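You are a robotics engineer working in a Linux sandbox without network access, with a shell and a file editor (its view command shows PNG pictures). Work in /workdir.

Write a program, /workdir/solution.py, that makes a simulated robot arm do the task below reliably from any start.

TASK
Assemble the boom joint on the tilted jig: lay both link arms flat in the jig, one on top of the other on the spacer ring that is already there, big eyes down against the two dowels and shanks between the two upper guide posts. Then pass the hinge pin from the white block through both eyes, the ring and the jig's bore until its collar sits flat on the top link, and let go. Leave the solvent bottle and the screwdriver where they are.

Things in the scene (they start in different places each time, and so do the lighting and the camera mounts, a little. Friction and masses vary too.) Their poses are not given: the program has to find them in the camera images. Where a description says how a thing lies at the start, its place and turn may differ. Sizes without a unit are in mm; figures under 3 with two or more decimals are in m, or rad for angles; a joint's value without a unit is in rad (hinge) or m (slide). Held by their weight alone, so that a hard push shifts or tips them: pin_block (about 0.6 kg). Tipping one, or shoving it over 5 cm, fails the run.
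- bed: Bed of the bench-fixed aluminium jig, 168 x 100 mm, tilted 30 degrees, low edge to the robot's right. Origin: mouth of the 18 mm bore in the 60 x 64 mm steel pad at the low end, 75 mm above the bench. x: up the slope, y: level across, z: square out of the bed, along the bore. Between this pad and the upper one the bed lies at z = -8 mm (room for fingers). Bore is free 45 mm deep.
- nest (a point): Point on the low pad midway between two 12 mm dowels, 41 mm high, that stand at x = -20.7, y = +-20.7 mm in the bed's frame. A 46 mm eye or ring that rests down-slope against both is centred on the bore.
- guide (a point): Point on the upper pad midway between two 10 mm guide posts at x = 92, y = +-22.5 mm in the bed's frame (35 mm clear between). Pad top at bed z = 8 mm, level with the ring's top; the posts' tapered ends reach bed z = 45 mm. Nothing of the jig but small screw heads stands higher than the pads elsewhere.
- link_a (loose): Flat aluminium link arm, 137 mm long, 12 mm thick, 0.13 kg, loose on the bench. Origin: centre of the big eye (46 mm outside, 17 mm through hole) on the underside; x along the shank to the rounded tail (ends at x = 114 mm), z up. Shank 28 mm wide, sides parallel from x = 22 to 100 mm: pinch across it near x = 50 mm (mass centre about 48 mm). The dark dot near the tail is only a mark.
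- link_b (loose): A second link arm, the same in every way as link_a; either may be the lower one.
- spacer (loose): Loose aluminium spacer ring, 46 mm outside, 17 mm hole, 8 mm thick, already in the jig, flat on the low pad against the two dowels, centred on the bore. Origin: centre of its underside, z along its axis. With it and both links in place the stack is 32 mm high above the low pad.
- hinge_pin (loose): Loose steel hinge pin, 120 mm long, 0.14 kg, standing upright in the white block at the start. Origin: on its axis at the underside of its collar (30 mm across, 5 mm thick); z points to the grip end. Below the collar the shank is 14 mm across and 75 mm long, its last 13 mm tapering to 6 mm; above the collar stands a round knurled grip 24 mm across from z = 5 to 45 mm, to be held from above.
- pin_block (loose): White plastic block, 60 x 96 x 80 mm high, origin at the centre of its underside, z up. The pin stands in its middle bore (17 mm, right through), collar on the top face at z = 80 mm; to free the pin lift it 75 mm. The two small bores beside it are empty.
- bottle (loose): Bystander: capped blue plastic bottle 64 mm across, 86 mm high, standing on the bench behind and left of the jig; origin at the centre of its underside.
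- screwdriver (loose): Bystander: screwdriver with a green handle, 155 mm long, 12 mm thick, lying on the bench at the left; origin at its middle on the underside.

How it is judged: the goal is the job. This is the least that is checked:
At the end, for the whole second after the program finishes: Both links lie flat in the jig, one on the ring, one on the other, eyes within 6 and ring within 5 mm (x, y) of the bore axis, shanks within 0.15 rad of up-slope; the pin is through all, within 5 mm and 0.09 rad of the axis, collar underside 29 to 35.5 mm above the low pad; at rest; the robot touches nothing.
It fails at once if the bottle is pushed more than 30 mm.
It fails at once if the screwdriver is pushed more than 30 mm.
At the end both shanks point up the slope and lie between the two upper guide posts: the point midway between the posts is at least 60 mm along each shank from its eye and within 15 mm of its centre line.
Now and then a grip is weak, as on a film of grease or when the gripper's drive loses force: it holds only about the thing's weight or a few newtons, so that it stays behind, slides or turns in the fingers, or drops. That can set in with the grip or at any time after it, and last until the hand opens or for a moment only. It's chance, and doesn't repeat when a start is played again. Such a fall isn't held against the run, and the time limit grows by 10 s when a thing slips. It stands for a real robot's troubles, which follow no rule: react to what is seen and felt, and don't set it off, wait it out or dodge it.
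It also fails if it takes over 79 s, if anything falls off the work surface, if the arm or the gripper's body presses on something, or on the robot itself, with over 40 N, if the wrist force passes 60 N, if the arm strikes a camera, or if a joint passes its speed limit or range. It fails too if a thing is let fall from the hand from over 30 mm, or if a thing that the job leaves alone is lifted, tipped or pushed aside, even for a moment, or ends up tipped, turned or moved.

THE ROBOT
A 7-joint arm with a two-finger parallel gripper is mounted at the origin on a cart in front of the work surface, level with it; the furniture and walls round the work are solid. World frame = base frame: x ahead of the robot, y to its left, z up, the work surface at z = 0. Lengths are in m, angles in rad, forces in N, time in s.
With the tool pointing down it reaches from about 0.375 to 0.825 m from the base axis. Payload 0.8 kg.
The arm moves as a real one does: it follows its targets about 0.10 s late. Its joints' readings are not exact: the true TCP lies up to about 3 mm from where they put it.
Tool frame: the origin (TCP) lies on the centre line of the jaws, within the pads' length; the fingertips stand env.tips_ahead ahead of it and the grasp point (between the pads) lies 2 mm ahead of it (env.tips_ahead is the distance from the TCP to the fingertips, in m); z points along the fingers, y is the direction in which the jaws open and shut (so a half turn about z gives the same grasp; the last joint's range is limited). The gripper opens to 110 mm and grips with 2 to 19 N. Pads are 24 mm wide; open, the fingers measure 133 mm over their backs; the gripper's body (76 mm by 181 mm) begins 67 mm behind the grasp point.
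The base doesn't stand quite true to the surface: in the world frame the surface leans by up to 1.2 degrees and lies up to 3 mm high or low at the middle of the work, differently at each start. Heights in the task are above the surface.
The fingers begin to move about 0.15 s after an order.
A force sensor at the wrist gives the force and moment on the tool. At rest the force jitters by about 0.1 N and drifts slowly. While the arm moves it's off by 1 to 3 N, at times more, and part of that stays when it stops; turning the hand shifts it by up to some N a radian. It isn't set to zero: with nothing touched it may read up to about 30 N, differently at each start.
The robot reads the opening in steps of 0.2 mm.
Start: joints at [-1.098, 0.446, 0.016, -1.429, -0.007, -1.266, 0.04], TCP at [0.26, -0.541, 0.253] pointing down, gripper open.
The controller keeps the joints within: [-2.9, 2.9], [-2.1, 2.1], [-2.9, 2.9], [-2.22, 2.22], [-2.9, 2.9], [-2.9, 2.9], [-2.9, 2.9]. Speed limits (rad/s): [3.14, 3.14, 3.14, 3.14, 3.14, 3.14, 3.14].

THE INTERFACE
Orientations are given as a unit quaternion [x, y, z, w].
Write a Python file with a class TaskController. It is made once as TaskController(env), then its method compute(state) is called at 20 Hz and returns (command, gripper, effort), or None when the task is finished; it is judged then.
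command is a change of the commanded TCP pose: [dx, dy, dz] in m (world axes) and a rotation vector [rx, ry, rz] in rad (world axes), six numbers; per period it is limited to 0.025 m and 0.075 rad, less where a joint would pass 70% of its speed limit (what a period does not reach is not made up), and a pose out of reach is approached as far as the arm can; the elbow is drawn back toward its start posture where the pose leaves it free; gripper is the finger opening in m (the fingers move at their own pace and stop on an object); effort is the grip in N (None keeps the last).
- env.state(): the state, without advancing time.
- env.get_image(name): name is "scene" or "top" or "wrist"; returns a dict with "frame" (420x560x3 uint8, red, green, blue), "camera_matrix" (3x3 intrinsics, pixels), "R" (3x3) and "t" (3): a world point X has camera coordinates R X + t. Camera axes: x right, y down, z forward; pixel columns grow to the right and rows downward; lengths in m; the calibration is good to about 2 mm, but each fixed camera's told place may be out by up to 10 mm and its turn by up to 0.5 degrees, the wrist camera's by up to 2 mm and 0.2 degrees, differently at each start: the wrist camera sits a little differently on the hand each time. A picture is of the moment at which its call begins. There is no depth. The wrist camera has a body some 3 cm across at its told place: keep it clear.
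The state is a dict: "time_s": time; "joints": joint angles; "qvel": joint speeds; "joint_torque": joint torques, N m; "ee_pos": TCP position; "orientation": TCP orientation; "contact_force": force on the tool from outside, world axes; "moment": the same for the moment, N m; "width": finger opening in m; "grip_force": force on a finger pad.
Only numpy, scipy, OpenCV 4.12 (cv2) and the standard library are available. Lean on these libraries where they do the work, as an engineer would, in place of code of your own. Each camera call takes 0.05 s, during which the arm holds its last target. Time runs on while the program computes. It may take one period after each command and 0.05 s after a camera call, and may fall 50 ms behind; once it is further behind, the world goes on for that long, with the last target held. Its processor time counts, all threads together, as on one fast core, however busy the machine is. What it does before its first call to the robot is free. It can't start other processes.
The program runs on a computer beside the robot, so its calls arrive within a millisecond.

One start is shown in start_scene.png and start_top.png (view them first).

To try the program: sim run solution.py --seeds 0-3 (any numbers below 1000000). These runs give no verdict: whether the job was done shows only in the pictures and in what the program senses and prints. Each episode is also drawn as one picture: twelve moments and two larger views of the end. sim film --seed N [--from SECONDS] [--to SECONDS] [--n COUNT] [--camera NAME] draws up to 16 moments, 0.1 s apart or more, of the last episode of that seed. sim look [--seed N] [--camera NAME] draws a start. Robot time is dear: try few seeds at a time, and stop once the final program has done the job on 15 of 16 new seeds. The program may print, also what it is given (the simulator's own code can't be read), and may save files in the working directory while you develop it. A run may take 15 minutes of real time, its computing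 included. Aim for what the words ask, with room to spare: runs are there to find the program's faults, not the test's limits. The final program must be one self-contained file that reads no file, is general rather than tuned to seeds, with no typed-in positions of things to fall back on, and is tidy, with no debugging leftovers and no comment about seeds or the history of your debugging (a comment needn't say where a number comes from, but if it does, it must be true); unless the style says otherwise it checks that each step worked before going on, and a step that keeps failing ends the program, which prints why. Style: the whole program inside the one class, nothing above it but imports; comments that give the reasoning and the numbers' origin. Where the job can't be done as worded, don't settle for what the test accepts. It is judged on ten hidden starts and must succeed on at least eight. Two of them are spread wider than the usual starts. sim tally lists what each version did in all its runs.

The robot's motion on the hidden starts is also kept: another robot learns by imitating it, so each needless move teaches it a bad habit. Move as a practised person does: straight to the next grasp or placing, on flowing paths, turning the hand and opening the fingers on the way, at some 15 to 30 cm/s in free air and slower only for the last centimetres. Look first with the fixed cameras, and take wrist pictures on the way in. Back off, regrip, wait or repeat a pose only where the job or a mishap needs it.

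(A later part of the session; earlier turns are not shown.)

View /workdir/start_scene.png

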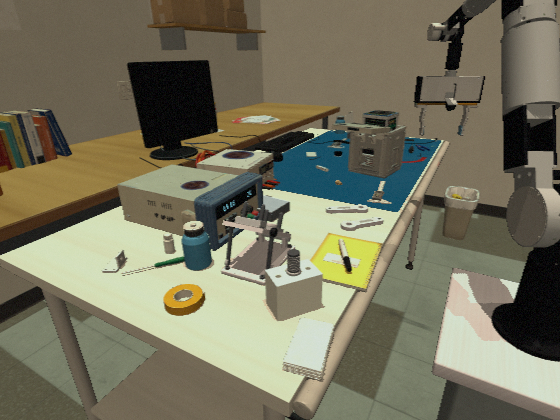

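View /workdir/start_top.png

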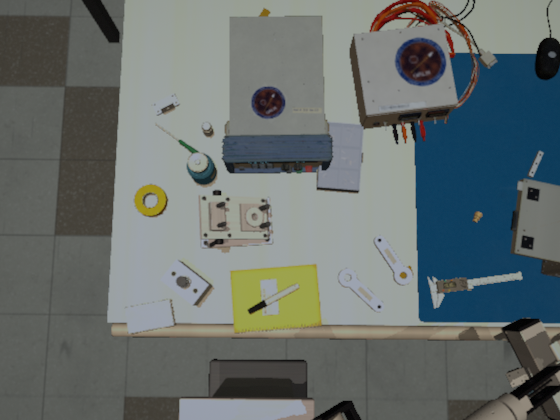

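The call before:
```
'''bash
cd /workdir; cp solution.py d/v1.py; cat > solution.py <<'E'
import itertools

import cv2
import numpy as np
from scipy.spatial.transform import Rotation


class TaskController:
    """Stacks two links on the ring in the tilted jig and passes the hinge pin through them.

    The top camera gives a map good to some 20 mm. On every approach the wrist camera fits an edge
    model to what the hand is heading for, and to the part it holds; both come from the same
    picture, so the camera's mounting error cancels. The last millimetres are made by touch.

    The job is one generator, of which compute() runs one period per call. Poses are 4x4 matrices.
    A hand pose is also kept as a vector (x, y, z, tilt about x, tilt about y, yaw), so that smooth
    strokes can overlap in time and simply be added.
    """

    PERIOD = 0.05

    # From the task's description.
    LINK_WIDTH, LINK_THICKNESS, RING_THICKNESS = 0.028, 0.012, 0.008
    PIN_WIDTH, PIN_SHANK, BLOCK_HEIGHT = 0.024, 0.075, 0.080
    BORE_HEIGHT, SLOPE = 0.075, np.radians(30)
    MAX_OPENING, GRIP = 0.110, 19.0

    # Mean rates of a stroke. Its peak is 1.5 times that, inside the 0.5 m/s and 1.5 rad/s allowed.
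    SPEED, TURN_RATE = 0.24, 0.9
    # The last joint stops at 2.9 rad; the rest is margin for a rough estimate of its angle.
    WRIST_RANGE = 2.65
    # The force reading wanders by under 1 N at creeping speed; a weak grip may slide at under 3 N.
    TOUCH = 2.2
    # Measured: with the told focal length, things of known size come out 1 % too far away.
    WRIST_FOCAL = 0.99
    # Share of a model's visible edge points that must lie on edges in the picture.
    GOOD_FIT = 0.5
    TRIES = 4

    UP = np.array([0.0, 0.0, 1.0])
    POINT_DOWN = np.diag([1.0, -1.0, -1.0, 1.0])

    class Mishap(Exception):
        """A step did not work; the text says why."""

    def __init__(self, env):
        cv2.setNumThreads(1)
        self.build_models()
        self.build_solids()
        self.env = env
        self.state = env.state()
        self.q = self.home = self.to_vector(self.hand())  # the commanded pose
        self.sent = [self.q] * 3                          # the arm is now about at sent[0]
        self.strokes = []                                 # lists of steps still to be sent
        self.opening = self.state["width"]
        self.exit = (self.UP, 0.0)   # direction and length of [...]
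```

```text
0 0.33 0.02 [1.69, 0.82] [1.74, 1.34] [1.9, 1.89, 1.45] (50, 0.0, 0, 10, 25) (50, 0.0, 0, 10, 25) 3
1 0.20 0.02 [1.78, 0.87] [1.77, 1.33] [1.92, 1.91, 1.18] (50, 0.0, 0, 10, 25) (50, 0.0, 0, 10, 25) 3
2 0.22 0.03 [1.7, 1.04] [1.57, 1.28] [1.88, 1.84, 1.36] (50, 0.0, 0, 10, 25) (50, 0.0, 0, 10, 25) 3
3 0.22 0.02 [1.74, 0.93] [1.82, 1.19] [1.93, 1.8, 1.2] (50, 0.0, 0, 10, 25) (50, 0.0, 0, 10, 17) 3
4 0.20 0.02 [1.74, 0.81] [1.73, 1.2] [1.8, 1.78, 1.22] (50, 0.0, 0, 10, 25) (50, 0.0, 0, 10, 25) 3
5 0.19 0.21 [1.71, 0.93] [1.89, 1.15] [1.91, 1.84, 1.23] (50, 0.0, 0, 10, 15) (50, 0.0, 34, 10, 16) 3
6 0.20 0.02 [1.84, 0.77] [1.78, 1.3] [1.79, 1.78, 1.2] (50, 0.0, 0, 10, 25) (50, 0.0, 0, 10, 25) 2
7 0.21 0.04 [1.74, 0.84] [1.79, 1.18] [1.87, 1.85, 1.19] (58, 0.0, 0, 10, 14) (50, 0.0, 0, 10, 25) 3
8 0.22 0.10 [1.74, 0.88] [1.72, 1.24] [1.96, 1.8, 1.46] (50, 0.0, 0, 10, 25) (50, 0.0, 24, 10, 13) 3
9 0.23 0.02 [1.73, 0.89] [1.82, 1.26] [1.87, 1.85, 1.33] (50, 0.0, 0, 10, 25) (50, 0.0, 0, 10, 25) 3
10 0.21 0.12 [1.79, 0.8] [1.93, 1.21] [1.93, 1.89, 1.16] (50, 0.0, 0, 10, 25) (34, 0.0, 0, 10, 13) 3
11 0.22 2.02 [1.7, 0.93] [1.88, 1.2] [1.87, 1.84, 1.33] (50, 0.3, -34, 10, 15) (58, 0.3, 0, 10, 8) 3
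100 0.21 0.02 [1.61, 0.89] [1.52, 1.13] [1.83, 1.75, 1.41] (50, 0.0, 0, 10, 25) (50, 0.0, 0, 10, 25) 2
101 0.20 0.10 [1.51, 0.85] [1.78, 1.28] [1.89, 1.81, 1.32] (34, 0.0, 0, 10, 14) (50, 0.0, 0, 10, 25) 3
102 0.20 0.02 [1.74, 0.89] [1.8, 1.18] [1.93, 1.92, 1.33] (50, 0.0, 0, 10, 25) (50, 0.0, 0, 10, 25) 2
103 0.20 0.02 [1.61, 0.77] [1.71, 1.17] [1.83, 1.76, 1.48] (50, 0.0, 0, 10, 25) (50, 0.0, 0, 10, 25) 3
104 0.19 0.02 [1.77, 0.77] [1.92, 1.21] [1.95, 1.93, 1.31] (50, 0.0, 0, 10, 25) (50, 0.0, 0, 10, 25) 3
105 0.20 0.02 [1.73, 0.78] [1.71, 1.16] [1.79, 1.7, 1.25] (50, 0.0, 0, 10, 25) (50, 0.0, 0, 10, 25) 3
106 0.21 0.21 [1.67, 0.87] [1.97, 1.31] [1.92, 1.81, 1.4] (50, 0.0, 34, 10, 16) (50, 0.0, 0, 10, 25) 3
107 0.19 1.03 [1.73, 0.79] [1.77, 1.2] [1.89, 1.78, 1.16] (68, 0.55, 0, 10, 14) (50, 0.0, 0, 10, 25) 3
108 0.19 0.03 [1.74, 0.95] [1.83, 1.33] [1.88, 1.83, 1.32] (50, 0.0, 0, 10, 25) (50, 0.0, 0, 10, 20) 3
109 0.17 0.02 [1.68, 0.78] [1.72, 1.18] [1.89, 1.87, 1.31] (50, 0.0, 0, 10, 25) (50, 0.0, 0, 10, 25) 3
110 0.17 0.02 [1.66, 0.91] [1.84, 1.17] [1.91, 1.89, 1.25] (50, 0.0, 0, 10, 25) (50, 0.0, 0, 10, 25) 3
111 0.17 0.02 [1.69, 0.8] [1.97, 1.16] [1.95, 1.94, 1.2] (50, 0.0, 0, 10, 25) (50, 0.0, 0, 10, 25) 3
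112 0.17 0.02 [1.7, 0.8] [1.78, 1.18] [1.84, 1.78, 1.3] (50, 0.0, 0, 10, 25) (50, 0.0, 0, 10, 23) 3
113 0.17 0.17 [1.62, 1.04] [1.59, 1.27] [1.81, 1.81, 1.19] (50, 0.0, 0, 10, 25) (50, -0.3, 0, 10, 22) 2
114 0.25 0.05 [1.72, 0.83] [1.57, 1.24] [1.82, 1.77, 1.23] (50, 0.0, 0, 10, 25) (50, 0.0, 0, 10, 20) 3
115 0.20 0.04 [1.71, 0.9] [1.78, 1.39] [1.75, 1.74, 1.43] (50, 0.0, 0, 10, 25) (42, 0.0, 0, 10, 17) 3
116 0.17 0.16 [1.77, 0.84] [1.85, 1.13] [1.88, 1.83, 1.33] (50, 0.3, 0, 10, 13) (50, 0.0, 0, 10, 25) 2
117 0.17 0.02 [1.66, 0.94] [1.8, 1.26] [1.85, 1.85, 1.22] (50, 0.0, 0, 10, 25) (50, 0.0, 0, 10, 25) 3
118 0.18 0.03 [1.65, 0.86] [1.65, 1.24] [1.81, 1.75, 1.2] (50, 0.0, 0, 10, 25) (50, 0.0, 0, 10, 25) 3
119 0.19 0.03 [1.68, 0.87] [1.85, 1.34] [1.87, 1.83, 1.29] (50, 0.0, 0, 10, 17) (50, 0.0, 0, 10, 18) 3
120 0.18 0.02 [1.67, 0.99] [1.65, 1.25] [1.89, 1.74, 1.44] (50, 0.0, 0, 10, 25) (50, 0.0, 0, 10, 25) 3
121 0.18 0.03 [1.55, 0.84] [1.68, 1.21] [1.78, 1.71, 1.27] (50, 0.0, 0, 10, 25) (50, 0.0, 0, 10, 25) 3
122 0.19 0.02 [1.75, 0.95] [1.86, 1.31] [1.88, 1.85, 1.32] (50, 0.0, 0, 10, 25) (50, 0.0, 0, 10, 25) 2
123 0.19 0.10 [1.64, 1.02] [1.87, 1.27] [1.87, 1.84, 1.4] (34, 0.0, 0, 10, 15) (50, 0.0, 0, 10, 25) 3
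124 0.21 0.02 [1.73, 0.75] [1.71, 1.15] [1.91, 1.86, 1.26] (50, 0.0, 0, 10, 25) (50, 0.0, 0, 10, 25) 3
125 0.19 0.55 [1.78, 0.86] [1.72, 1.1] [1.79, 1.78, 1.34] (50, 0.0, 0, 10, 25) (58, 0.3, 0, 10, 11) 2
126 0.20 0.02 [1.71, 0.93] [1.67, 1.24] [1.86, 1.83, 1.29] (50, 0.0, 0, 10, 25) (50, 0.0, 0, 10, 25) 3
127 0.22 0.03 [1.77, 0.84] [1.85, 1.27] [1.9, 1.89, 1.19] (50, 0.0, 0, 10, 25) (50, 0.0, 0, 10, 25) 3
128 0.29 0.05 [1.72, 0.84] [1.85, 1.29] [1.93, 1.89, 1.12] (50, 0.0, 0, 10, 25) (50, 0.0, 0, 10, 24) 3
129 0.26 0.02 [1.75, 0.78] [1.8, 1.17] [1.88, 1.87, 1.25] (50, 0.0, 0, 10, 25) (50, 0.0, 0, 10, 25) 3
130 0.22 0.10 [1.63, 0.88] [1.64, 1.2] [1.82, 1.82, 1.3] (50, 0.0, 0, 10, 25) (50, 0.3, 0, 10, 13) 3
131 0.22 0.02 [1.64, 0.96] [1.81, 1.25] [1.89, 1.87, 1.21] (50, 0.0, 0, 10, 25) (50, 0.0, 0, 10, 25) 3
132 0.22 0.25 [1.61, 0.96] [1.9, 1.2] [1.96, 1.86, 1.24] (50, 0.0, 0, 10, 19) (42, 0.3, 0, 10, 13) 4
133 0.24 0.02 [1.63, 0.82] [1.9, 1.17] [1.78, 1.71, 1.22] (50, 0.0, 0, 10, 25) (50, 0.0, 0, 10, 25) 3
134 0.24 1.42 [1.64, 0.83] [1.78, 1.26] [1.9, 1.79, 1.37] (58, 0.0, 0, 10, 2) (50, 0.0, 0, 10, 25) 3
135 0.23 0.07 [1.67, 0.88] [1.73, 1.23] [1.92, 1.84, 1.32] (50, 0.0, -12, 10, 12) (50, 0.0, 0, 10, 12) 2
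136 0.27 0.02 [1.6, 0.84] [1.63, 1.16] [1.84, 1.73, 1.22] (50, 0.0, 0, 10, 25) (50, 0.0, 0, 10, 25) 3
137 0.35 0.02 [1.77, 0.89] [1.68, 1.18] [1.87, 1.85, 1.25] (50, 0.0, 0, 10, 25) (50, 0.0, 0, 10, 25) 3
138 0.27 0.02 [1.66, 0.77] [1.81, 1.23] [1.88, 1.86, 1.26] (50, 0.0, 0, 10, 25) (50, 0.0, 0, 10, 25) 2
139 0.32 1.36 [1.71, 0.98] [1.84, 1.06] [1.88, 1.88, 1.27] (50, 0.0, 0, 10, 25) (42, 0.3, 34, 10, 10) 3
140 0.28 0.18 [1.67, 0.8] [1.85, 1.12] [1.98, 1.96, 1.33] (50, 0.3, 0, 10, 16) (50, 0.0, 0, 10, 25) 3
141 0.29 0.05 [1.66, 0.73] [1.98, 1.2] [1.97, 1.97, 1.22] (50, 0.0, 0, 10, 25) (58, 0.0, 0, 10, 17) 3
142 0.34 0.02 [1.76, 0.8] [1.79, 1.13] [1.83, 1.8, 1.24] (50, 0.0, 0, 10, 25) (50, 0.0, 0, 10, 25) 2
143 0.20 0.20 [1.67, 0.92] [1.73, 1.1] [1.86, 1.8, 1.32] (50, 0.3, 0, 10, 20) (50, 0.0, 12, 10, 18) 2
144 0.20 0.03 [1.67, 0.81] [1.6, 1.18] [1.84, 1.81, 1.26] (50, 0.0, 0, 10, 25) (50, 0.0, 0, 6, 15) 2
145 0.20 0.02 [1.68, 0.82] [1.67, 1.28] [1.88, 1.86, 1.45] (50, 0.0, 0, 10, 25) (50, 0.0, 0, 10, 25) 3
146 0.22 0.02 [1.69, 0.84] [1.69, 1.15] [1.81, 1.81, 1.42] (50, 0.0, 0, 10, 25) (50, 0.0, 0, 10, 25) 2
147 0.23 0.03 [1.66, 0.8] [1.85, 1.16] [1.97, 1.9, 1.25] (50, 0.0, 0, 10, 25) (50, 0.0, 0, 10, 25) 3
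148 0.23 0.03 [1.68, 0.88] [1.84, 1.25] [1.93, 1.84, 1.23] (50, 0.0, 0, 10, 21) (50, 0.0, 0, 10, 22) 3
149 0.20 1.00 [1.72, 0.8] [1.84, 1.27] [1.89, 1.88, 1.45] (50, 0.0, 0, 10, 25) (50, 0.3, 34, 10, 17) 3
150 0.19 0.40 [1.77, 0.84] [1.79, 1.2] [1.83, 1.77, 1.28] (50, 0.0, -34, 10, 19) (50, 0.3, 0, 10, 21) 3
151 0.22 0.02 [1.68, 0.77] [1.86, 1.21] [1.92, 1.92, 1.27] (50, 0.0, 0, 10, 22) (50, 0.0, 0, 10, 25) 3
152 0.23 0.02 [1.72, 0.91] [1.75, 1.2] [1.82, 1.79, 1.21] (50, 0.0, 0, 10, 25) (50, 0.0, 0, 10, 25) 3
153 0.21 0.02 [1.69, 0.85] [1.8, 1.26] [1.9, 1.87, 1.23] (50, 0.0, 0, 10, 25) (50, 0.0, 0, 10, 25) 3
154 0.21 0.02 [1.63, 0.92] [1.92, 1.12] [1.94, 1.88, 1.31] (50, 0.0, 0, 10, 25) (50, 0.0, 0, 10, 25) 3
155 0.22 0.03 [1.79, 0.92] [1.74, 1.26] [1.84, 1.78, 1.2] (50, 0.0, 0, 10, 25) (50, 0.0, 0, 10, 25) 3
156 0.22 0.02 [1.53, 0.84] [1.95, 1.14] [1.88, 1.86, 1.31] (50, 0.0, 0, 10, 25) (50, 0.0, 0, 10, 25) 3
157 0.22 0.18 [1.66, 0.81] [1.96, 1.25] [1.91, 1.87, 1.31] (50, 0.0, 0, 10, 25) (50, 0.3, 0, 10, 13) 3
158 0.20 0.90 [1.66, 0.84] [1.83, 1.26] [1.82, 1.8, 1.35] (50, 0.0, 0, 10, 25) (50, 0.3, 34, 10, 17) 2
159 0.22 0.02 [1.68, 0.81] [1.84, 1.21] [1.91, 1.86, 1.26] (50, 0.0, 0, 10, 25) (50, 0.0, 0, 10, 25) 3
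[0.668 0.149] [0.025 0.029 0.115]
[ 0.391 -0.067] [0.072 0.103 0.008]
[0.617 0.243] [0.038 0.037 0.008]
```

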